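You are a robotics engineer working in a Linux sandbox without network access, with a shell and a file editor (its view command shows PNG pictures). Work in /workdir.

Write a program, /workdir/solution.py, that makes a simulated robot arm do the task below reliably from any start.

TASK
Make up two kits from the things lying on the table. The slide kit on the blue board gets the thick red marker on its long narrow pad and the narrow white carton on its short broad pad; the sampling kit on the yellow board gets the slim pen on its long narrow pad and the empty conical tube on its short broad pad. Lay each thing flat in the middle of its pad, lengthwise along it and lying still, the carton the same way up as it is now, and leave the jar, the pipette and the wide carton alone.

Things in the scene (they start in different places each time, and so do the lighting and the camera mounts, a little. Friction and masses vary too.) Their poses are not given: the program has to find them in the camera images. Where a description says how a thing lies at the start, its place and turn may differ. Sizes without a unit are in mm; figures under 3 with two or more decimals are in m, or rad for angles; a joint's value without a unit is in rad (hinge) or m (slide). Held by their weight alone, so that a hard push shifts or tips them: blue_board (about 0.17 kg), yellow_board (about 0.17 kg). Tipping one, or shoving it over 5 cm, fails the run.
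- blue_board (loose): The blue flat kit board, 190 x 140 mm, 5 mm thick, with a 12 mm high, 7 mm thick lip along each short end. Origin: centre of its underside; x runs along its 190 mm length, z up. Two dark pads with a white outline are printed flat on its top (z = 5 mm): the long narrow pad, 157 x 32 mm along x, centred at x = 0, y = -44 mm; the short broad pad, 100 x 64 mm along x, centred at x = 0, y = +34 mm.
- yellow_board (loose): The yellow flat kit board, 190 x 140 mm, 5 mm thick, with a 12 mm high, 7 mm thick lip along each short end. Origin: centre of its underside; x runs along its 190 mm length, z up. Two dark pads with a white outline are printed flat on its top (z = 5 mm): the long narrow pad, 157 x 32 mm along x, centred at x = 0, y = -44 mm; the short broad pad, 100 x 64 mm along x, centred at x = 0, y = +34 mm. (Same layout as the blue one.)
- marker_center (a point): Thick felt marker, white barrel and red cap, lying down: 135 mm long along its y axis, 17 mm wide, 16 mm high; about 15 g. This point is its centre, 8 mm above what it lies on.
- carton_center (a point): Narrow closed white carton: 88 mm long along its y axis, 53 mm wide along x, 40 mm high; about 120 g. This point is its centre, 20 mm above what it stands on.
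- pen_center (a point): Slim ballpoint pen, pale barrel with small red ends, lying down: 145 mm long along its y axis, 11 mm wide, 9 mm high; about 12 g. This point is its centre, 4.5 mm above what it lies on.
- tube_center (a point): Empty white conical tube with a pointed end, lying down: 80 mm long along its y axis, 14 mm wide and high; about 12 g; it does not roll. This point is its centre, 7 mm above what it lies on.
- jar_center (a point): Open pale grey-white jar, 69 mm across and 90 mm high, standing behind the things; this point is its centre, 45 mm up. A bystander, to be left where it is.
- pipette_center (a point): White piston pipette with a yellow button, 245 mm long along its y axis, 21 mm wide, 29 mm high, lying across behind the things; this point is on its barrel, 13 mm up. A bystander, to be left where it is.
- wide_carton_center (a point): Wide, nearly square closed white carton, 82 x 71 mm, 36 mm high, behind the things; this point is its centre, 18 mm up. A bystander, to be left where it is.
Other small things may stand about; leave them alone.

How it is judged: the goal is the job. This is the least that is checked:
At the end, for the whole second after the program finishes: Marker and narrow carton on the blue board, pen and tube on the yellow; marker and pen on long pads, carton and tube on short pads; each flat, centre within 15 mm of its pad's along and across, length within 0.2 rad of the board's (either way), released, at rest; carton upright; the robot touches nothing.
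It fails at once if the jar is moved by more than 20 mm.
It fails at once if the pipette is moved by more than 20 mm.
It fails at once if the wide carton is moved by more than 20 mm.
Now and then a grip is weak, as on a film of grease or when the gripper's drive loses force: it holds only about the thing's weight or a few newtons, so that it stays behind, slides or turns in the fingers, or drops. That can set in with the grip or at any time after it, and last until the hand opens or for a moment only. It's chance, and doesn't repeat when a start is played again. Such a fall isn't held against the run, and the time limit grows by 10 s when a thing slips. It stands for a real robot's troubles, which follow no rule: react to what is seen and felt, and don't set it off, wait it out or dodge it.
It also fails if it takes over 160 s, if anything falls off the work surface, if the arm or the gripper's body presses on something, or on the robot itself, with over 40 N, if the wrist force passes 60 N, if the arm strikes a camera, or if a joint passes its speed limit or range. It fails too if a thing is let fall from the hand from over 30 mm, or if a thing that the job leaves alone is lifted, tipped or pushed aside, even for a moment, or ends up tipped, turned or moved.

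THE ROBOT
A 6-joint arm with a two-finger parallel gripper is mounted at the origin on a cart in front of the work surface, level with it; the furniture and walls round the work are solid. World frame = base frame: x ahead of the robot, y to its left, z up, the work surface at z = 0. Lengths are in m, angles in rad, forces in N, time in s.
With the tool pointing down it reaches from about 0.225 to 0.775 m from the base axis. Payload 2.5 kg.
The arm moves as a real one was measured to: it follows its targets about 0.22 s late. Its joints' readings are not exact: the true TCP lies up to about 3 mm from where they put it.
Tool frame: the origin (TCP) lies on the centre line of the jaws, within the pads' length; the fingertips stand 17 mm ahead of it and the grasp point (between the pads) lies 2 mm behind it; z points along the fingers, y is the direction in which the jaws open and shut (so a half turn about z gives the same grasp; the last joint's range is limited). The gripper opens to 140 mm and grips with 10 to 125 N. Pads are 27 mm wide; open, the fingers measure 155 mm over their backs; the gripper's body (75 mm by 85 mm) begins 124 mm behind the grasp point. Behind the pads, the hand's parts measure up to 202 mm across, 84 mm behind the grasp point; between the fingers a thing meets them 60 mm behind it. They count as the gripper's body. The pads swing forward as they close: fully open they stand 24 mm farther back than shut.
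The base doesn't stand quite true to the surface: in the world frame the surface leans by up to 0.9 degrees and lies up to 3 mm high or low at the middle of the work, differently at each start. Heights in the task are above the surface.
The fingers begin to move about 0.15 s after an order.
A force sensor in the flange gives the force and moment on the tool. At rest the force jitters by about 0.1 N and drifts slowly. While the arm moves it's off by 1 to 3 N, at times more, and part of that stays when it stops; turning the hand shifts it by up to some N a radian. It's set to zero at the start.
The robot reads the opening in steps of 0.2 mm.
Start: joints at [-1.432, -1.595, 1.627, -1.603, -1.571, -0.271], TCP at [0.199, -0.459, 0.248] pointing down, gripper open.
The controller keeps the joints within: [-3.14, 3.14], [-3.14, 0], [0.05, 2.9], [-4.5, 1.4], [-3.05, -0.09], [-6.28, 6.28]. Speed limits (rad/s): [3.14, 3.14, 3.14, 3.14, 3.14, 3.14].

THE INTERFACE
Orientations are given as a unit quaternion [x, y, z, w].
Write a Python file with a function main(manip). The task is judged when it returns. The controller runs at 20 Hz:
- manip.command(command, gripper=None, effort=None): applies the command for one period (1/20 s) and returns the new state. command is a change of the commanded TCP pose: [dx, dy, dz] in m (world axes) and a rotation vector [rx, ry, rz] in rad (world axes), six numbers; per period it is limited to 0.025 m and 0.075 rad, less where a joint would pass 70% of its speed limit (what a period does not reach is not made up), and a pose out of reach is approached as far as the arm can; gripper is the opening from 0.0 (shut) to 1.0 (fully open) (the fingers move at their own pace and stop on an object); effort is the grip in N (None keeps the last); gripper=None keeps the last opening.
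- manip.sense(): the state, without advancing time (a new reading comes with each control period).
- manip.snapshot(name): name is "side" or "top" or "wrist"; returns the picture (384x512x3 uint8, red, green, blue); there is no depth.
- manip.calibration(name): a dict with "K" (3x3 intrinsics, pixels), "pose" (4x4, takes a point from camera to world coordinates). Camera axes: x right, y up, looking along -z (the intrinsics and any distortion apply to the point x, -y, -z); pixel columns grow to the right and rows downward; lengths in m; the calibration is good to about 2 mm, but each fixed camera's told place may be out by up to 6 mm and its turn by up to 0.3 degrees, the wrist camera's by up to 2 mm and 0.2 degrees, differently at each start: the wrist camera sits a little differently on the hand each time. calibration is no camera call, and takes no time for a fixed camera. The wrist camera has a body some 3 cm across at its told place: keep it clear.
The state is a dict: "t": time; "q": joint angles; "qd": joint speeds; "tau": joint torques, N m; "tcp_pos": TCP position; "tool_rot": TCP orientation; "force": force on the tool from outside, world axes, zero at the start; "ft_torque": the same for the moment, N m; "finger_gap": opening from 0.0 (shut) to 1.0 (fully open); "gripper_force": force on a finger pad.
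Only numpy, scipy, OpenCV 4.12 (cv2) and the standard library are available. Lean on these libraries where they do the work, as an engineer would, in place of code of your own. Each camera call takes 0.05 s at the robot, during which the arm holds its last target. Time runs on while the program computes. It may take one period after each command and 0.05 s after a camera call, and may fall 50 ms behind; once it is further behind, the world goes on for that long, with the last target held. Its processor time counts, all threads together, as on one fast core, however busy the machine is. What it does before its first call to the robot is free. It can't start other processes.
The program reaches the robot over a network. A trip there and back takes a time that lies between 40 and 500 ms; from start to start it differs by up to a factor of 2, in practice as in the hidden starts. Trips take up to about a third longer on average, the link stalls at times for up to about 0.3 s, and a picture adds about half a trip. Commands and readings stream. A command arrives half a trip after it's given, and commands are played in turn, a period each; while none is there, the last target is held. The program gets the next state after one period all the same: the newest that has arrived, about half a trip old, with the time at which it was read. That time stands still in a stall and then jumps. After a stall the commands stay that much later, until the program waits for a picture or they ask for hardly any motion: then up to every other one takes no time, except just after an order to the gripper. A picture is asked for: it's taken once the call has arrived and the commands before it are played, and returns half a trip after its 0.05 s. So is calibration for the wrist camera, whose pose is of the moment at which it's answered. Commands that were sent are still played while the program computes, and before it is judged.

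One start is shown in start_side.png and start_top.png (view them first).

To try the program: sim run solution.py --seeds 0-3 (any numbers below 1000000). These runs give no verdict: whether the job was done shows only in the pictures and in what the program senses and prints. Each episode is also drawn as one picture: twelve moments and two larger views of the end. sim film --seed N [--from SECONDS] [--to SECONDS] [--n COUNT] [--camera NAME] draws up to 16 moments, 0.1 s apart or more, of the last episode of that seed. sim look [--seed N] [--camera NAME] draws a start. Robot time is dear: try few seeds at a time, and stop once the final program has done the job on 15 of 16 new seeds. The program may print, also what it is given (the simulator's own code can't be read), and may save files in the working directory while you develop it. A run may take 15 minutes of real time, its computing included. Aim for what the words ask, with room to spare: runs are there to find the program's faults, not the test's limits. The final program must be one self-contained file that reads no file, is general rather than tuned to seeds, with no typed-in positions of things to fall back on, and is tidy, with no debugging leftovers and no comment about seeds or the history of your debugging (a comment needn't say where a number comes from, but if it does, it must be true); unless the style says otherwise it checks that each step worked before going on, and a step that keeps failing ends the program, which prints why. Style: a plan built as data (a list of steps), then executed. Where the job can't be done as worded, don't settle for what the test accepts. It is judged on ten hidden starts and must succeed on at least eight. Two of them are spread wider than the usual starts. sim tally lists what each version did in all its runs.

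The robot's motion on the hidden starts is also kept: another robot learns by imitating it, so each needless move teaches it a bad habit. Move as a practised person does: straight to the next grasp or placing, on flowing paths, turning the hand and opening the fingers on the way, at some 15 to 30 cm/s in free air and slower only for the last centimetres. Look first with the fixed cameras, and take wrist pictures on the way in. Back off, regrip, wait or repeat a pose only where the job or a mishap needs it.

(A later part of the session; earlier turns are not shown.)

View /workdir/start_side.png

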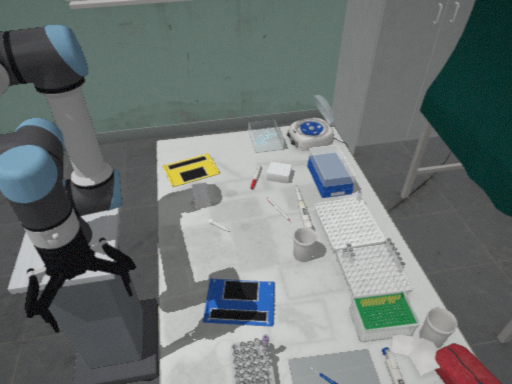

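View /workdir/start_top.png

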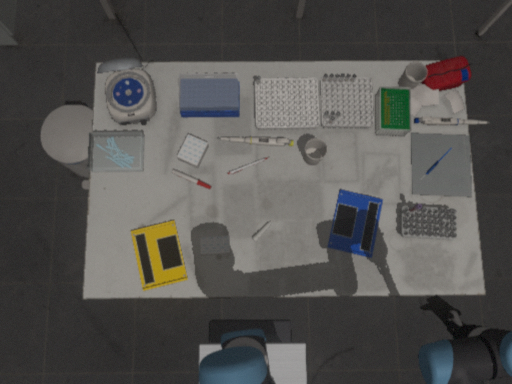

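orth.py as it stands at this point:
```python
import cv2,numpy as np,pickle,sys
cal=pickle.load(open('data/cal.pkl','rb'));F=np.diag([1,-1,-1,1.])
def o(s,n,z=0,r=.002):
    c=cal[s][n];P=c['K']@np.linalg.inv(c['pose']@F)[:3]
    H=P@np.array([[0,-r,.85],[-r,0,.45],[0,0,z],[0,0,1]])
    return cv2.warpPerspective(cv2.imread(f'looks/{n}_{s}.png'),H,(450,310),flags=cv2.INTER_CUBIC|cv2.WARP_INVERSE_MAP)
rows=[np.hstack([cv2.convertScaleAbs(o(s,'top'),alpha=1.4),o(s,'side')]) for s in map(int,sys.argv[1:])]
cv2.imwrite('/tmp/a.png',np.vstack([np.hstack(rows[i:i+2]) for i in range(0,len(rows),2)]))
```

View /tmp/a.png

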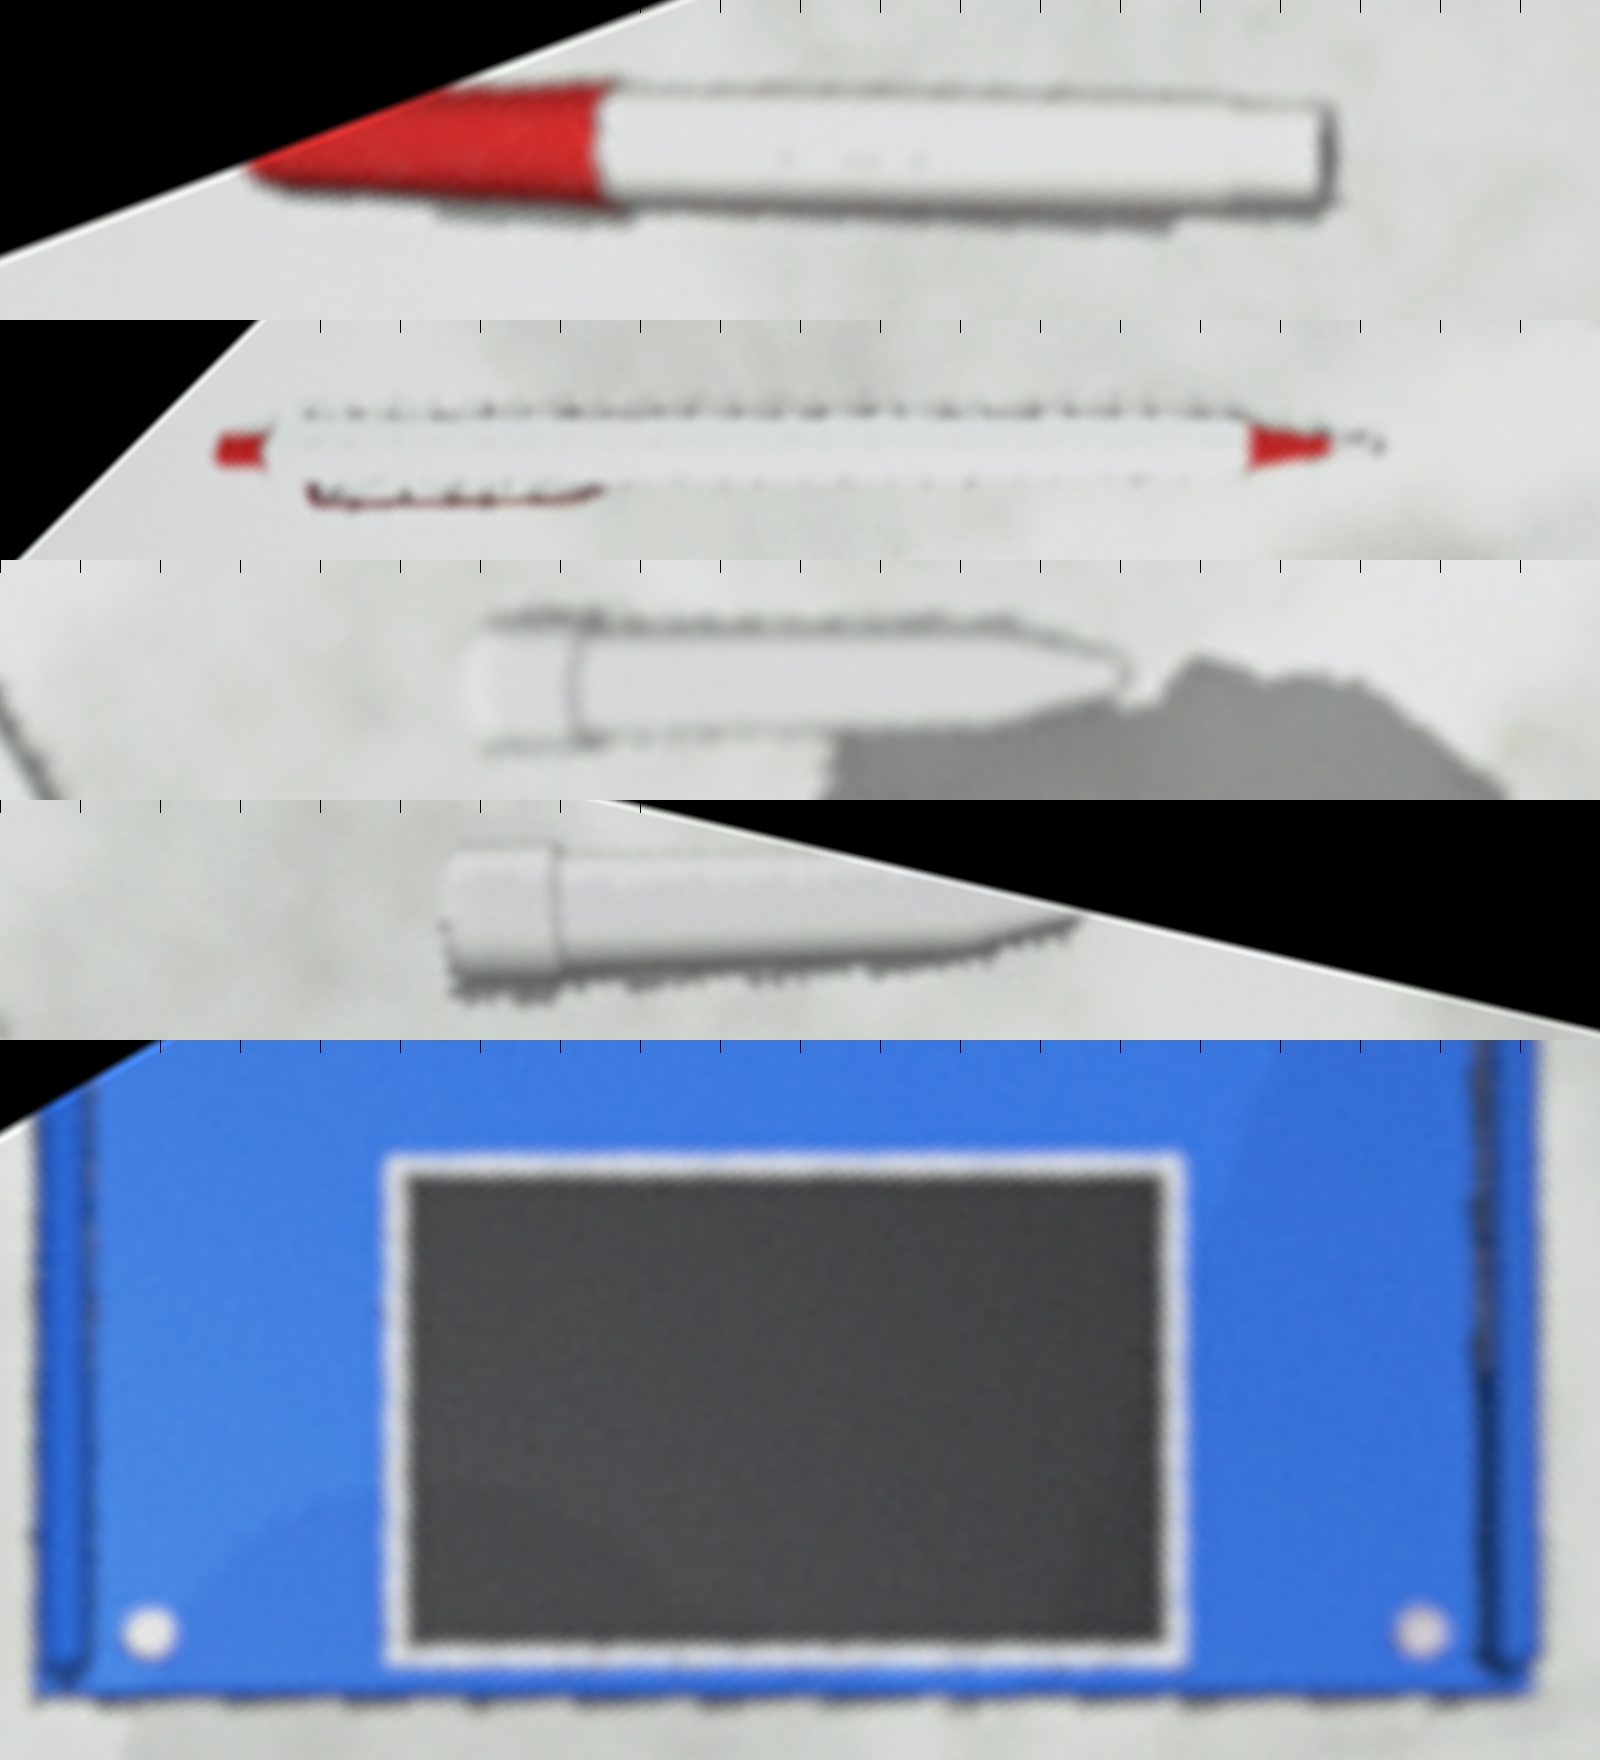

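```bash
cd /workdir; cat > probe.py <<'E'
import numpy as np, pickle, time, os
from scipy.spatial.transform import Rotation as R
def main(m):
    out=[]
    def shot(n):
        im=m.snapshot(n); c=m.calibration(n); s=m.sense()
        out.append(dict(n=n,im=im,c=c,s=s))
    np.set_printoptions(precision=4,suppress=True)
    s=m.sense()
    p=np.array(s['tcp_pos']); r=R.from_quat(s['tool_rot'])
    def go(q,yaw,n,g=None):
        nonlocal p,r
        rt=R.from_matrix([[np.cos(yaw),np.sin(yaw),0],[np.sin(yaw),-np.cos(yaw),0],[0,0,-1]])
        rv=(rt*r.inv()).as_rotvec(); d=np.array(q)-p
        u=np.linspace(0,1,n+1); u=u**2*(3-2*u)
        for k,du in enumerate(np.diff(u)):
            s=m.command(np.r_[d*du,rv*du],gripper=g)
        p=np.array(q); r=rt
        for k in range(14): m.command(np.zeros(6))
    def touch():
        nonlocal p
        f0=np.mean([m.command(np.zeros(6))['force'] for k in range(3)],0)
        for k in range(80):
            s=m.command([0,0,-.00025,0,0,0]); p=p+[0,0,-.00025]; f=s['force']-f0
            if f[2]>.7: print(round(p[2],5),s['tcp_pos'],f,s['finger_gap'],s['gripper_force'])
            if f[2]>5: break
        for k in range(12):
            s=m.command(np.zeros(6)); print(' hold',round(p[2],5),s['tcp_pos'],s['force']-f0,s['finger_gap'])
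    go([0.345,-0.26,0.09],0,36,0.15); shot('wrist')
    go([0.35,-0.10,0.09],0,20,0.6); shot('wrist');shot('side')
    go([0.35,-0.10,0.027],0,12,0.25); shot('wrist'); touch(); shot('side')
    go([0.35,-0.10,0.09],0,12,0.0); shot('side')
    pickle.dump((out,None),open(f'data/probe1.pkl','wb'))
E
sim run probe.py --seeds 5;python3 -c "
import pickle,cv2,numpy as np
out,log=pickle.load(open('data/probe1.pkl','rb'))
ims=[o['im'][...,::-1] for o in out]
z=lambda i:cv2.resize(i[130:322,90:346],None,fx=2,fy=2,interpolation=cv2.INTER_CUBIC)
cv2.imwrite('/tmp/a.png',cv2.resize(np.vstack([np.hstack([ims[0],ims[1],ims[3]]),np.hstack([z(ims[2]),z(ims[4]),z(ims[5])])]),None,fx=1.25,fy=1.25,interpolation=cv2.INTER_CUBIC))"
```

View /tmp/a.png

```text
seed 5: stopped at 9.78 s: the force at the wrist passed 60 N (9.78 s)
  peaks (forces smoothed over 0.04 s; joint_speed as a share of its limit): {'wrist_N': 60.88, 'joint_speed': 0.18}
  printed:
    0.01375 [ 0.35   -0.1     0.0157] [-0.5091  0.3825  1.8774] 0.25021428571428567 0.7992769597706229
    0.0135 [ 0.3501 -0.1     0.0156] [-5.4315  2.5259 15.9995] 0.25021428571428567 7.724586753174663
     hold 0.0135 [ 0.3501 -0.1001  0.0156] [-8.4027  4.1769 24.0459] 0.25021428571428567
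     hold 0.0135 [ 0.3501 -0.1001  0.0156] [-10.5756   5.3341  30.8106] 0.25021428571428567
     hold 0.0135 [ 0.3502 -0.1001  0.0155] [-13.707    7.1529  39.3353] 0.25021428571428567
     hold 0.0135 [ 0.3502 -0.1001  0.0155] [-16.4803   8.728   46.3095] 0.25021428571428567
seed 5 drawn, picture: /workdir/pics/film_2_5.png
1 run
Traceback (most recent call last):
  File "<string>", line 3, in <module>
    out,log=pickle.load(open('data/probe1.pkl','rb'))
                        ~~~~^^^^^^^^^^^^^^^^^^^^^^^^
FileNotFoundError: [Errno 2] No such file or directory: 'data/probe1.pkl'
```

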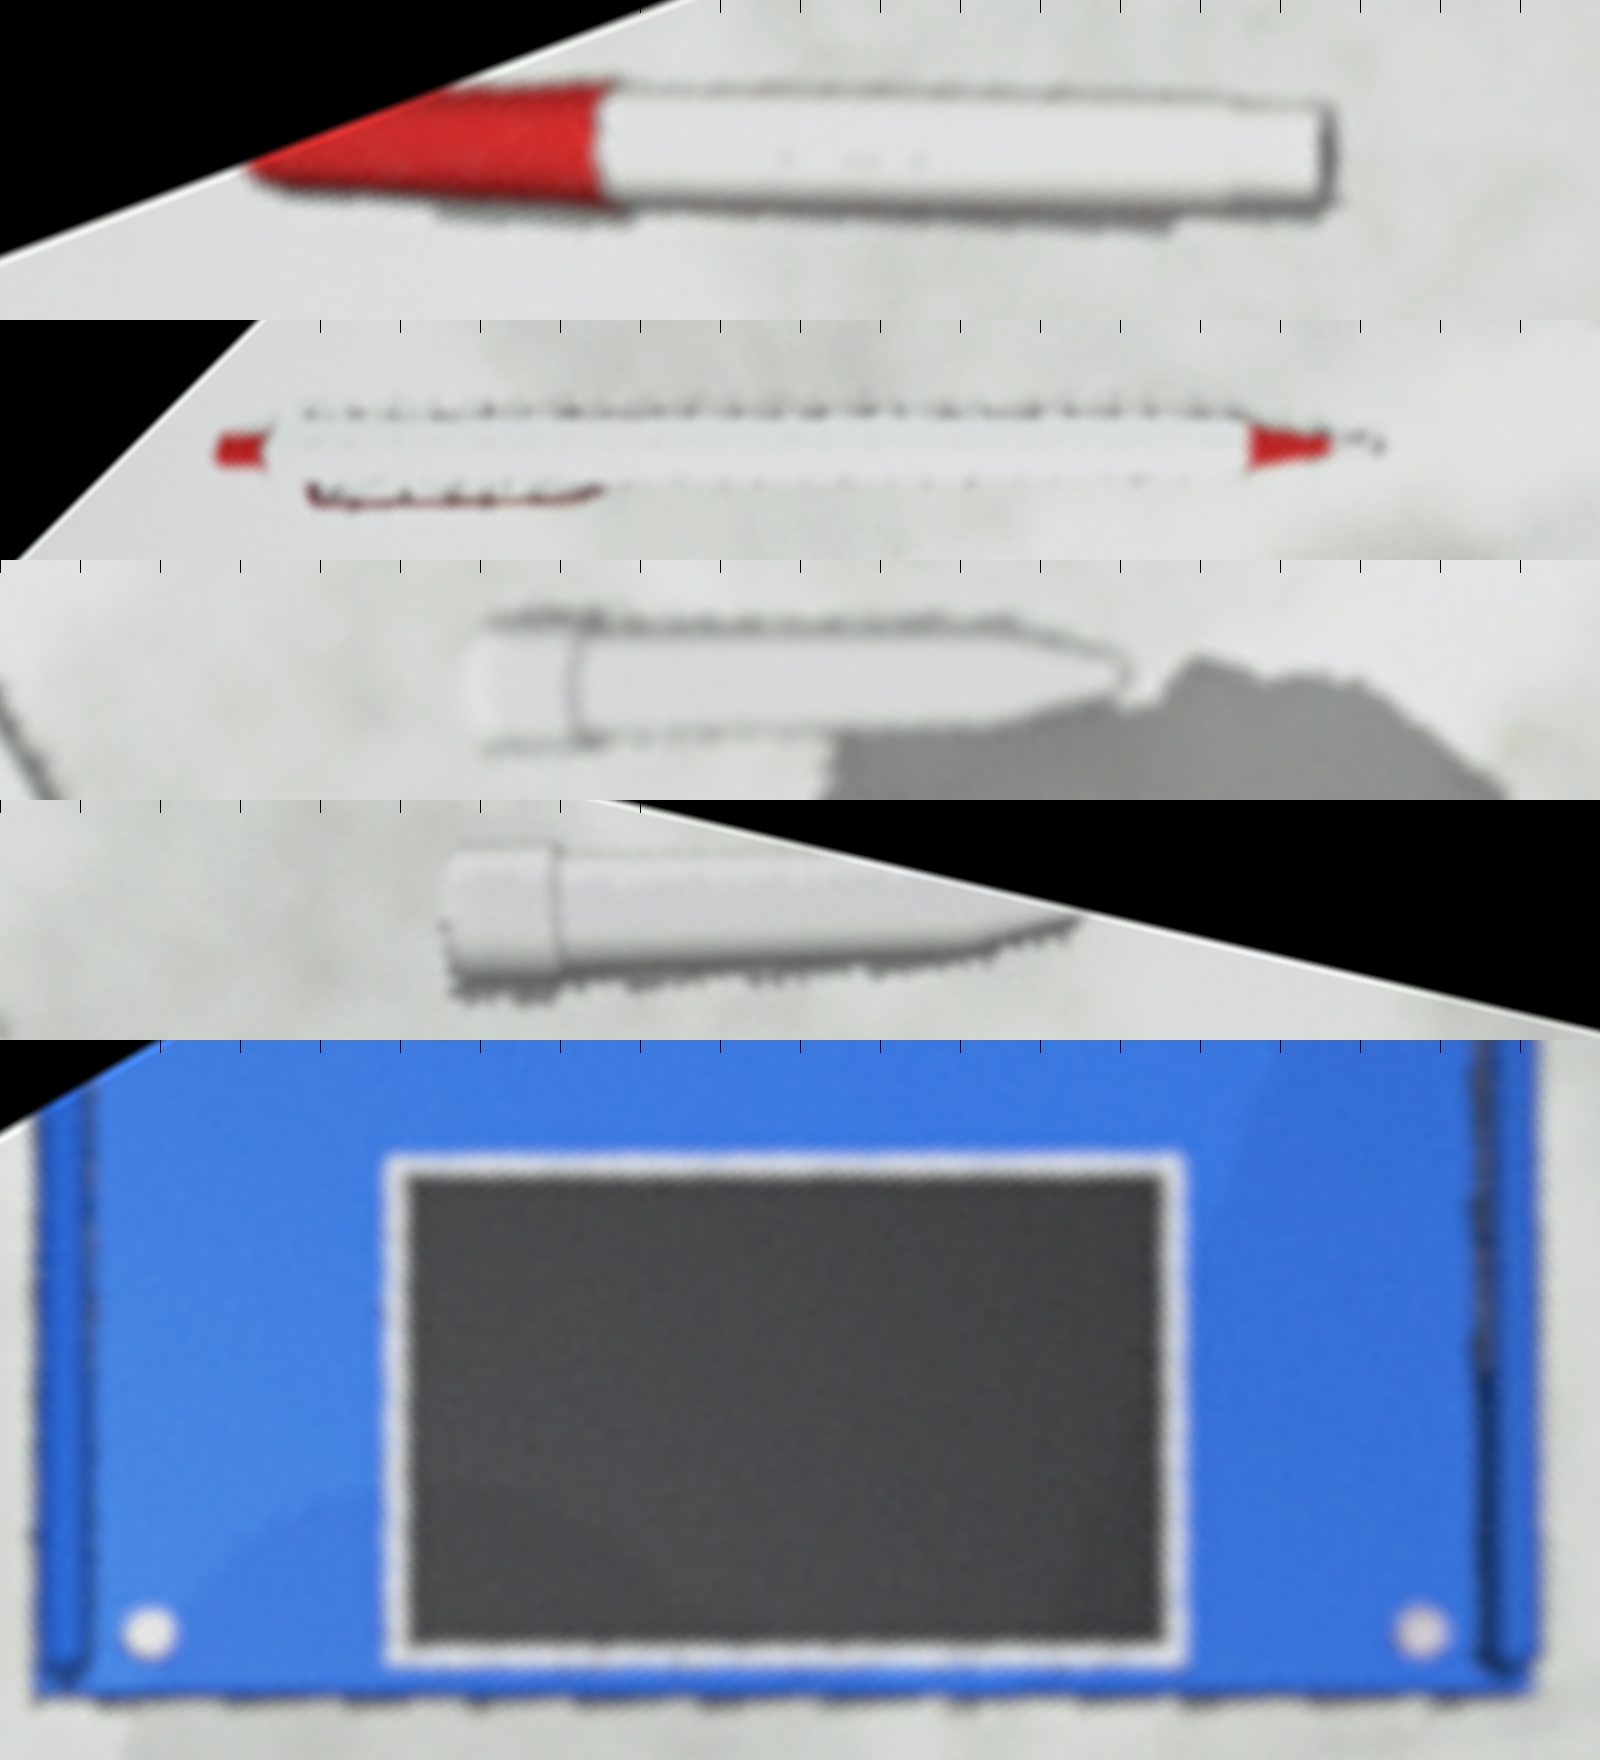

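```bash
cd /workdir; cat > part_vision.py <<'E'
"""Make up the slide kit and the sampling kit.

The fixed cameras find everything on the table, by fitting outline models to the pictures. From
that a list of steps is built and executed. A wrist picture on the way in to each grasp and each
placing corrects the target and measures the height of the table, which is too stiff to feel for.

A pose is [x, y, z, yaw]: the middle of a thing's underside and the heading of its length.
"""
import itertools
from dataclasses import dataclass, field

import cv2
import numpy as np
from scipy.ndimage import gaussian_filter1d, maximum_filter
from scipy.optimize import least_squares
from scipy.spatial.transform import Rotation

cv2.setNumThreads(1)
MM = 1e-3


class Failure(Exception):
    """A step did not work."""


def heading(yaw):
    return np.array([np.cos(yaw), np.sin(yaw), 0.0])


def to_world(pose, points):
    """Points given in the frame of a pose, in world coordinates."""
    return Rotation.from_euler("z", pose[3]).apply(points) + pose[:3]


def to_local(pose, points):
    return Rotation.from_euler("z", -pose[3]).apply(np.asarray(points) - pose[:3])


def half_turn(angle):
    """The smallest angle that differs from this one by half turns."""
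    return (angle + np.pi / 2) % np.pi - np.pi / 2


def grid(*axes):
    return np.stack(np.meshgrid(*axes, indexing="ij"), -1).reshape(-1, len(axes))


def spread(half, step):
    n = int(round(half / step))
    return np.arange(-n, n + 1) * step


# ---------------------------------------------------------------- outline models

WHITE, RED = 0, 1  # picture channels
UP = (0.0, 0.0, 1.0)


class Outline:
    """The straight edges by which a thing is recognised. Sizes are given in mm."""

    def __init__(self):
        self.ends = np.zeros((0, 2, 3), np.float32)
        self.faces = np.zeros((0, 2, 3), np.float32)
        self.channel, self.sign, self.weight = np.zeros(0, int), np.zeros(0), np.zeros(0)

    def edge(self, a, b, channel=WHITE, sign=1, faces=(UP, UP), weight=None):
        """Add an edge, seen if one of its faces is. Sign: 1 if brighter to its left, 0 if unknown."""
        length = np.linalg.norm(np.subtract(b, a))
        n = int(np.ceil(length / 32))
        knots = np.linspace(a, b, n + 1) * MM
        self.ends = np.r_[self.ends, np.stack([knots[:-1], knots[1:]], 1)].astype(np.float32)
        self.faces = np.r_[self.faces, [faces] * n].astype(np.float32)
        self.channel = np.r_[self.channel, [channel] * n]
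        self.sign = np.r_[self.sign, [sign] * n]
        self.weight = np.r_[self.weight, [(weight or length) / n] * n]
        return self

    def rectangle(self, length, width, z, y=0, sign=1):
        corners = [(i * length / 2, y + j * width / 2, z) for i, j in ((-1, -1), (1, -1), (1, 1), (-1, 1))]
        for a, b in zip(corners, corners[1:] + corners[:1]):
            self.edge(a, b, sign=sign)
        return self

    def box(self, length, width, height):
        self.rectangle(length, width, height)
        for i, j in itertools.product((-1, 1), repeat=2):
            x, y = i * length / 2, j * width / 2
            self.edge((x, y, 0), (x, y, height), sign=0, faces=((i, 0, 0), (0, j, 0)))
            far, face = ((-x, y, 0), (0, j, 0)) if i == j else ((x, -y, 0), (i, 0, 0))
            self.edge((x, y, 0), far, sign=0, faces=(face, face), weight=35)
        return self

    def rod(self, profile, z, channel=WHITE, closed=(True, True), weight=None):
        """Add a round part, given as (place along it, radius) pairs, with or without its ends."""
        for (x0, r0), (x1, r1) in zip(profile, profile[1:]):
            self.edge((x0, -r0, z), (x1, -r1, z), channel, weight=weight)
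            self.edge((x1, r1, z), (x0, r0, z), channel, weight=weight)
        for (x, r), way, shut in zip((profile[0], profile[-1]), (-1, 1), closed):
            if shut:
                self.edge((x, -way * r, z), (x, way * r, z), channel, weight=weight or 20)
        return self

    def ring(self, radius, z, sign):
        points = [radius * heading(a) + (0, 0, z) for a in np.linspace(0, 2 * np.pi, 13)]
        for a, b in zip(points, points[1:]):
            self.edge(a, b, sign=sign)
        return self


@dataclass(frozen=True)
class Kind:
    size: tuple  # length, width, height
    outline: Outline


PADS = {"long": (157, 32, -44), "short": (100, 64, 34)}  # length, width, y on the board, in mm
BOARD_TOP, LIP_WIDTH, LIP_TOP = 5 * MM, 7 * MM, 17 * MM


def board_outline():
    outline = Outline()
    for length, width, y in PADS.values():  # each pad has a white rim 3 mm wide
        outline.rectangle(length, width, 5, y).rectangle(length - 6, width - 6, 5, y, sign=-1)
    return outline


BOARD = Kind((0.190, 0.140, LIP_TOP), board_outline())
KINDS = {
    "blue board": BOARD,
    "yellow board": BOARD,
    "marker": Kind((0.135, 0.017, 0.016), Outline()
                   .rod([(-67, 6), (-50, 6.8), (23, 6.8)], 8, closed=(True, False))
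                   .rod([(23.5, 7.8), (67.5, 6)], 8, RED, weight=40)),
    "pen": Kind((0.145, 0.011, 0.009), Outline()
                .rod([(-61, 4), (54, 4)], 4.5, closed=(False, False), weight=70)
                .rod([(-72.5, 2.2), (-66.3, 2.2)], 4.5, RED, weight=20)
                .rod([(56, 2.8), (66, 1.4)], 4.5, RED, weight=20)),
    "tube": Kind((0.080, 0.014, 0.014), Outline()
                 .rod([(-40, 6.8), (-27, 6.8)], 7, closed=(True, False))
                 .rod([(-26, 5.8), (24, 5.8), (39.5, 1.6)], 7, closed=(False, True))),
    "carton": Kind((0.088, 0.053, 0.040), Outline().box(88, 53, 40)),
    "wide carton": Kind((0.082, 0.071, 0.036), Outline().box(82, 71, 36)),
    "pipette": Kind((0.245, 0.021, 0.029), Outline()
                    .rod([(-120, 2), (-60, 5), (-15, 8), (95, 9)], 14, closed=(False, False))),
    "jar": Kind((0.069, 0.069, 0.090), Outline().ring(35.5, 90, 1).ring(30, 90, -1).ring(32, 0, 0)),
}


# ---------------------------------------------------------------- pictures

class Camera:
    def __init__(self, intrinsics, pose):
        self.intrinsics, self.pose = np.array(intrinsics, float), np.array(pose, float)

    @property
    def matrix(self):
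        return self.intrinsics @ np.diag([1, -1, -1]) @ np.linalg.inv(self.pose)[:3]

    def project(self, points):
        matrix = self.matrix.astype(points.dtype)
        image = (points.reshape(-1, 3) @ matrix[:, :3].T + matrix[:, 3]).reshape(points.shape)
        return image[..., :2] / image[..., 2:]

    def on_plane(self, pixels, z):
        """The points at height z that are seen at these pixels."""
        rays = np.c_[pixels, np.ones(len(pixels))] @ np.linalg.inv(self.matrix[:, :3]).T
        return self.pose[:3, 3] + rays * (z - self.pose[2, 3]) / rays[:, 2:]


class View:
    """A picture, as whiteness and redness with their gradients, and the camera that took it."""

    def __init__(self, picture, camera, hidden=None):
        self.camera = camera
        self.rgb = cv2.GaussianBlur(picture.astype(np.float32), (0, 0), 0.6)
        r, g, b = cv2.split(self.rgb)
        grey = (r + g + b) / 3
        tint = np.maximum(grey - np.minimum(r, b) - 12, 0)
        self.white = (grey - tint) / np.float32(np.percentile(grey[::4, ::4], 90))
        self.red = (r - np.maximum(g, b)) / (np.maximum(r, g) + 60)
        self.slopes = cv2.merge([cv2.Sobel(channel, -1, dx, 1 - dx, scale=gain / 8)
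                                 for channel, gain in ((self.white, 1), (self.red, 0.5)) for dx in (1, 0)])
        self.open = np.ones(grey.shape, np.uint8)
        if hidden is not None:
            self.hide(hidden)

    def hide(self, mask):
        self.slopes[mask > 0] = 0
        self.open[mask > 0] = 0

    def silhouette(self, pose, size, margin):
        corners = grid((-0.5, 0.5), (-0.5, 0.5), (0, 1)) * (np.add(size, (2 * margin, 2 * margin, 0)))
        hull = cv2.convexHull(self.camera.project(to_world(pose, corners)).round().astype(np.int32))
        return cv2.fillConvexPoly(np.zeros_like(self.open), hull, 1)

    def rectified(self, image, pose, step, n):
        """An n by n map of the level plane through a pose; columns run along its heading."""
        along, across = step * heading(pose[3]), step * heading(pose[3] + np.pi / 2)
        corner = pose[:3] - (n - 1) / 2 * (along + across)
        plane = np.r_[np.c_[along, across, corner], [[0, 0, 1]]]
        return cv2.warpPerspective(image, self.camera.matrix @ plane, (n, n),
                                   flags=cv2.INTER_LINEAR | cv2.WARP_INVERSE_MAP)

    def support(self, outline, poses, knee):
        """How well the picture bears out each pose of an outline, 0 to 1. Edge contrast of
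        about `knee` per pixel counts half."""
        poses = poses.astype(np.float32)
        c, s = np.cos(poses[:, 3, None, None]), np.sin(poses[:, 3, None, None])

        def turned(v):
            x, y, z = np.moveaxis(v, -1, 0)
            return np.stack([c * x - s * y, s * x + c * y, z + 0 * c], -1)

        ends = turned(outline.ends) + poses[:, None, None, :3]
        pixels = self.camera.project(ends)
        start, run = pixels[:, :, 0], pixels[:, :, 1] - pixels[:, :, 0]
        shares = (np.arange(8, dtype=np.float32) + 0.5) / 8
        u, v = ((start[..., k, None] + run[..., k, None] * shares).reshape(len(poses), -1) for k in (0, 1))
        slopes = cv2.remap(self.slopes, u, v, cv2.INTER_LINEAR)
        slopes = cv2.resize(slopes, (len(outline.sign), len(poses)), interpolation=cv2.INTER_AREA)
        slopes = np.where(outline.channel[:, None] == RED, slopes[..., 2:], slopes[..., :2])
        rise = (slopes[..., 0] * run[..., 1] - slopes[..., 1] * run[..., 0]) / (np.hypot(run[..., 0], run[..., 1]) + 1e-3)
        rise = np.where(outline.sign == 0, np.abs(rise), rise * outline.sign)
        sight = self.camera.pose[:3, 3].astype(np.float32) - ends[:, :, :1]
        facing = (turned(outline.faces) * sight).sum(-1).max(-1) > 0
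        merit = rise / (np.abs(rise) + knee)
        return (np.maximum(merit, 0.3 * merit) * facing) @ outline.weight / outline.weight.sum()


FAINT, CLEAR = 0.015, 0.06  # contrast knees: for finding faint things, for placing them exactly


def support(views, outline, poses, knee=FAINT):
    chunks = np.array_split(poses, 1 + len(poses) // 1000)
    return np.concatenate([np.mean([v.support(outline, c, knee) for v in views], 0) for c in chunks])


def polish(views, name, poses, step, rounds=5, knee=FAINT, free_height=False):
    """Climb from each pose to the best one nearby. Returns the poses and supports, best first."""
    kind, poses = KINDS[name], np.array(poses, float, ndmin=2)
    moves = grid(*[(0, -1, 1)] * 2, (0, -1, 1) if free_height else (0,), (0, -1, 1))
    moves = moves * step * (1, 1, 3, 2 / kind.size[0])
    if free_height:  # height changes run along the line of sight
        sight = views[0].camera.pose[:3, 3] - poses[0, :3]
        moves[:, :2] += moves[:, 2:3] * sight[:2] / sight[2]
    for k in range(rounds):
        trials = poses[:, None] + moves * 0.7 ** k
        scores = support(views, kind.outline, trials.reshape(-1, 4), knee).reshape(len(poses), -1)
        poses = trials[np.arange(len(poses)), scores.argmax(1)]
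    order = np.argsort(-scores.max(1))
    return poses[order], scores.max(1)[order]


def distinct(poses, scores, count, apart):
    """The best poses, leaving out those that are close to a better one."""
    marks = np.c_[poses[:, :2], 0.04 * np.cos(poses[:, 3]), 0.04 * np.sin(poses[:, 3])]
    scores, chosen = scores.astype(float), []
    while len(chosen) < count and np.isfinite(scores.max()):
        chosen.append(scores.argmax())
        scores[np.linalg.norm(marks - marks[chosen[-1]], axis=1) < apart] = -np.inf
    return poses[chosen]


def best_of(views, name, poses, step, count=12):
    scores = support(views, KINDS[name].outline, poses)
    return polish(views, name, distinct(poses, scores, count, 4 * step), step)


# ---------------------------------------------------------------- searching the table

WORK_AREA = np.array([[0.25, -0.45], [0.82, 0.45]])  # the part of the table in front of the robot


def within(points, area):
    return np.all((points[:, :2] > area[0]) & (points[:, :2] < area[1]), axis=1)


def colour_peaks(view, image, z, area, least, count):
    """Where on the plane at height z a colour image peaks, strongest first."""
    rows, columns = np.nonzero((image == cv2.dilate(image, np.ones((5, 5)))) & (image > least) & (view.open > 0))
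    order = np.argsort(-image[rows, columns])
    points = view.camera.on_plane(np.c_[columns, rows][order], z)
    return points[within(points, area)][:count]


def poses_about(points, offsets, z, turns=120):
    """All poses that have one of the points at one of the offsets along their length."""
    index, offset, yaw = grid(np.arange(len(points)), offsets, np.arange(turns) * 2 * np.pi / turns).T
    centres = points[index.astype(int), :2] - offset[:, None] * np.c_[np.cos(yaw), np.sin(yaw)]
    return np.c_[centres, np.full(len(yaw), z), yaw]


def poses_by_red(views, name, area, z):
    offsets, blur, count = {"marker": ([0.045], 2.0, 3), "pen": ([-0.0695, 0.060], 0.6, 5)}[name]
    peaks = [colour_peaks(v, cv2.GaussianBlur(v.red, (0, 0), blur) - cv2.blur(v.red, (31, 31)),
                          z + KINDS[name].size[2] / 2, area, 0.02, count) for v in views]
    return poses_about(np.concatenate(peaks), offsets, z)


def poses_by_shape(views, name, area, z, step=3 * MM, turns=24, count=3):
    """Poses at which the views show a pale rectangle with the size of the thing's top."""
    length, width, height = KINDS[name].size
    slim = width < 0.02
    if slim:
        length, width, height = 0.75 * length, 0.85 * width, 0.55 * height
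    along, across = round(length / step / 2), round(width / step / 2)
    n = int(np.linalg.norm(area[1] - area[0]) / step) + 1
    found = []
    for yaw in np.arange(turns) * np.pi / turns:
        frame, total = np.r_[area.mean(0), z + height, yaw], 0
        for view in views:
            plane = view.rectified(view.white, frame, step, n)
            seen = view.rectified(view.open, frame, step, n)
            for axis, half, span in [(0, across, along)] + ([] if slim else [(1, along, across)]):
                slope = cv2.Sobel(plane, -1, axis, 1 - axis, scale=1 / 8) * seen
                slope = cv2.blur(slope, (1, 2 * span - 1) if axis else (2 * span - 1, 1))
                slope /= np.abs(slope) + FAINT
                near, far = np.roll(slope, half, axis), -np.roll(slope, -half, axis)
                total = total + near + far + (np.minimum(near, far) if slim else 0)
        rows, columns = np.nonzero((total == cv2.dilate(total, np.ones((9, 9)))) & (total > 0.3))
        points = to_world(frame, np.c_[columns - (n - 1) / 2, rows - (n - 1) / 2, 0 * rows] * step)
        inside = np.flatnonzero(within(points, area))
        for k in inside[np.argsort(-total[rows, columns][inside])[:count]]:
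            found += [[*points[k, :2], z, yaw + turn] for turn in ((0, np.pi) if slim else (0,))]
    return np.array(found).reshape(-1, 4)


def search(views, name, area, z=0.0):
    """Candidate poses of a thing anywhere in an area, with their supports, best first."""
    poses = (poses_by_red if name in ("marker", "pen") else poses_by_shape)(views, name, area, z)
    if not len(poses):
        raise Failure(f"the {name} is not to be seen")
    return best_of(views, name, poses, 2 * MM, count=20)


def find_board(view, name):
    r, g, b = cv2.split(view.rgb)
    colour = (b - r if name == "blue board" else np.minimum(r, g) - b) / (np.maximum(r, b) + 20)
    contours, _ = cv2.findContours((colour > 0.35).astype(np.uint8), cv2.RETR_EXTERNAL, cv2.CHAIN_APPROX_SIMPLE)
    poses = []
    for contour in sorted(contours, key=cv2.contourArea)[-5:]:
        rim = view.camera.on_plane(contour[:, 0], BOARD_TOP)[:, :2]
        centre, sides, angle = cv2.minAreaRect(rim.astype(np.float32))
        if min(sides) > 0.1 and max(sides) < 0.25:
            poses += [[*centre, 0, np.radians(angle + 90 * k)] for k in range(4)]
    if not poses:
        raise Failure(f"the {name} is not to be seen")
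    nearby = grid(spread(6 * MM, 3 * MM), spread(6 * MM, 3 * MM), [0], [0])
    poses, scores = best_of([view], name, (np.array(poses)[:, None] + nearby).reshape(-1, 4), 1.5 * MM, count=4)
    return polish([view], name, poses[0], MM, 8, CLEAR)[0][0]


def find_pipette(views):
    top = views[0]
    r, g, b = cv2.split(top.rgb)
    yellow = cv2.GaussianBlur((np.minimum(r, g) - b) / (g + 60), (0, 0), 1.2)
    buttons = colour_peaks(top, yellow, 0.015, WORK_AREA, 0.08, 4)
    if not len(buttons):
        raise Failure("the pipette is not to be seen")
    return best_of(views, "pipette", poses_about(buttons, [0.116], 0.0, 240), MM)[0][0]


def find_jar(views, step=3 * MM):
    area = WORK_AREA + [[0, 0], [0.12, 0]]
    frame, n = np.r_[area.mean(0), KINDS["jar"].size[2], 0], int(np.ptp(area, axis=0).max() / step)
    radius = np.hypot(*np.meshgrid(*[spread(0.042, step)] * 2))
    rim = np.exp(-((radius - 0.033) / step) ** 2).astype(np.float32)
    total = 0
    for view in views:
        plane = view.rectified(view.white, frame, step, n)
        ridge = plane - cv2.GaussianBlur(plane, (0, 0), 1.5)
        total = total + cv2.filter2D(ridge / (np.abs(ridge) + 0.03), -1, rim)
    rows, columns = np.nonzero(total == maximum_filter(total, 9))
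    best = np.argsort(-total[rows, columns])[:20]
    points = to_world(frame, np.c_[columns - (n - 1) / 2, rows - (n - 1) / 2, 0 * rows][best] * step)
    return best_of(views, "jar", np.c_[points[:, :2], np.zeros((len(points), 2))], 2 * MM)[0][0]


def align_side_camera(side, boards):
    """Nudge the side camera until it sees the boards where the top camera does."""
    corners = grid((-0.07, 0.07), (-0.06, 0.06), (BOARD_TOP,))
    nearby = grid(spread(0.021, 3 * MM), spread(0.027, 3 * MM), [0], [0])
    points, pixels = [], []
    for name, pose in boards.items():
        seen = best_of([side], name, pose + nearby, 1.5 * MM, count=3)[0][0]
        points.append(to_world(pose, corners))
        pixels.append(side.camera.project(to_world(seen, corners)))

    def nudged(x):
        pose = side.camera.pose.copy()
        pose[:3, :3] = Rotation.from_rotvec(x[:3]).as_matrix() @ pose[:3, :3]
        pose[:3, 3] += x[3:]
        return Camera(side.camera.intrinsics, pose)

    def misfit(x):
        return np.r_[(nudged(x).project(np.array(points)) - pixels).ravel() / 0.5, x / 0.008]

    side.camera = nudged(least_squares(misfit, np.zeros(6), loss="soft_l1").x)


def survey(top, side):
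    """The poses of everything, from the fixed cameras. What is found is hidden from later searches."""
    views, poses = [top, side], {}

    def note(name, pose, margin):
        poses[name] = pose
        for view in views:
            view.hide(view.silhouette(pose, KINDS[name].size, margin))

    boards = {name: find_board(top, name) for name in ("blue board", "yellow board")}
    align_side_camera(side, boards)
    for name, pose in boards.items():
        note(name, pose, 4 * MM)
    note("jar", find_jar(views), 2 * MM)
    note("marker", search(views, "marker", WORK_AREA)[0][0], 4 * MM)
    note("pen", search(views, "pen", WORK_AREA)[0][0], 3 * MM)
    note("pipette", find_pipette(views), 3 * MM)
    narrow, wide = (list(zip(*search(views, name, WORK_AREA))) for name in ("carton", "wide carton"))
    pairs = [(a + b, p, q) for p, a in narrow for q, b in wide if np.linalg.norm(p[:2] - q[:2]) > 0.06]
    if not pairs:
        raise Failure("the two cartons cannot be told apart")
    _, carton, wide_carton = max(pairs, key=lambda pair: pair[0])
    note("carton", carton, 5 * MM)
    note("wide carton", wide_carton, 5 * MM)
    poses["tube"] = search(views, "tube", WORK_AREA)[0][0]
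    return poses
E
cat > ev.py <<'E'
import pickle,sys,time,cv2,numpy as np,importlib
from multiprocessing import Pool
import part_vision as S
cal=pickle.load(open('data/cal.pkl','rb'))
def views(s):
    return [S.View(cv2.imread(f'looks/{n}_{s}.png')[...,::-1],S.Camera(cal[s][n]['K'],cal[s][n]['pose'])) for n in('top','side')]
def one(s):
    log={};orig=S.best_of
    def bo(v,name,*a,**k):
        p,sc=orig(v,name,*a,**k); far=np.linalg.norm(p[:,:2]-p[0,:2],axis=1)>.03
        log[name]=(sc[0],sc[far].max() if far.any() else 0); return p,sc
    S.best_of=bo
    t=time.process_time(); v=views(s)
    try: P=S.survey(*v)
    except S.Failure as e: print(s,e);P={}
    S.best_of=orig
    t=time.process_time()-t
    im=cv2.convertScaleAbs(cv2.resize(cv2.imread(f'looks/top_{s}.png'),None,fx=1.5,fy=1.5,interpolation=cv2.INTER_CUBIC),alpha=1.4)
    for k,(n,p) in enumerate(P.items()):
        L,W,H=S.KINDS[n].size
        c=np.array([[-1,-1],[1,-1],[1,1],[-1,1]])*[L/2+.005,W/2+.005]
        uv=v[0].camera.project(S.to_world(p,np.c_[c,[H if W>.03 else H/2]*4]))*1.5+.25
        col={'tube':(255,0,255),'carton':(0,160,0),'wide carton':(0,0,255),'pen':(255,0,0)}.get(n,(0,120,255))
        cv2.polylines(im,[(uv*16).astype(np.int32)],True,col,1,cv2.LINE_AA,4)
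    im=im[130:440,150:620].copy(); cv2.putText(im,str(s),(5,300),0,.7,(0,0,255),2)
    return s,P,log,t,im
if __name__=='__main__':
    seeds=sorted(cal) if len(sys.argv)<2 else list(map(int,sys.argv[1:]))
    R=Pool(4).map(one,seeds)
    pickle.dump({r[0]:r[1] for r in R},open('/tmp/poses.pkl','wb'))
    print('time',np.mean([r[3] for r in R]))
    for n in R[0][2]:
        a=sorted((r[2][n][0]-r[2][n][1],r[0],r[2][n][0]) for r in R if n in r[2])
        print(n,'score pct',np.percentile([x[2] for x in a],[0,5,50]).round(2),' '.join(f'{s}:{m:.2f}/{c:.2f}' for m,s,c in a[:10]))
    ims=[r[4] for r in R]
    while len(ims)%24: ims.append(ims[0]*0)
    for k in range(len(ims)//24): cv2.imwrite(f'/tmp/e{k}.png',np.vstack([np.hstack(ims[24*k+i:24*k+i+4]) for i in range(0,24,4)]))
E
export OMP_NUM_THREADS=1 OPENBLAS_NUM_THREADS=1; time python3 ev.py
```

View /tmp/e0.png

```text
time 0.8149910489813668
blue board score pct [0.37 0.41 0.61] 143:0.06/0.49 70:0.08/0.45 26:0.08/0.50 121:0.09/0.50 56:0.11/0.53 145:0.37/0.37 41:0.38/0.38 71:0.38/0.38 10:0.39/0.39 8:0.40/0.40
yellow board score pct [0.36 0.39 0.46] 154:0.12/0.55 22:0.36/0.36 115:0.37/0.37 142:0.37/0.37 147:0.38/0.38 39:0.38/0.38 124:0.38/0.38 106:0.38/0.38 3:0.38/0.38 12:0.39/0.39
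jar score pct [0.39 0.47 0.52] 96:0.01/0.47 138:0.01/0.47 151:0.01/0.39 86:0.03/0.46 41:0.03/0.45 106:0.04/0.53 121:0.06/0.46 70:0.06/0.53 45:0.06/0.49 11:0.06/0.49
marker score pct [0.48 0.52 0.67] 12:0.02/0.52 61:0.03/0.48 15:0.05/0.54 94:0.05/0.57 0:0.07/0.58 143:0.07/0.54 91:0.08/0.48 78:0.08/0.56 1:0.08/0.49 84:0.08/0.57
pen score pct [0.3  0.32 0.44] 58:0.00/0.40 100:0.00/0.30 15:0.00/0.31 48:0.00/0.37 5:0.01/0.37 9:0.01/0.36 83:0.01/0.31 93:0.01/0.31 6:0.01/0.36 92:0.01/0.40
pipette score pct [0.28 0.44 0.55] 11:0.00/0.58 154:0.00/0.28 65:0.01/0.46 24:0.02/0.41 111:0.02/0.41 123:0.03/0.52 45:0.03/0.57 54:0.04/0.41 96:0.06/0.61 86:0.06/0.51
carton score pct [0.39 0.5  0.62] 22:0.01/0.49 155:0.01/0.51 24:0.02/0.44 16:0.02/0.55 79:0.02/0.56 8:0.02/0.53 151:0.02/0.50 5:0.02/0.39 50:0.02/0.59 156:0.02/0.59
wide carton score pct [0.45 0.54 0.64] 24:0.02/0.45 150:0.04/0.53 115:0.05/0.54 83:0.05/0.54 5:0.08/0.49 64:0.08/0.55 95:0.08/0.54 15:0.08/0.53 31:0.09/0.64 51:0.10/0.57
tube score pct [0.55 0.62 0.66] 17:0.00/0.64 3:0.00/0.65 82:0.00/0.61 109:0.00/0.65 95:0.00/0.61 29:0.00/0.64 110:0.00/0.64 150:0.00/0.57 38:0.00/0.64 63:0.00/0.64

real	0m38.255s
user	2m13.234s
sys	0m0.927s
```

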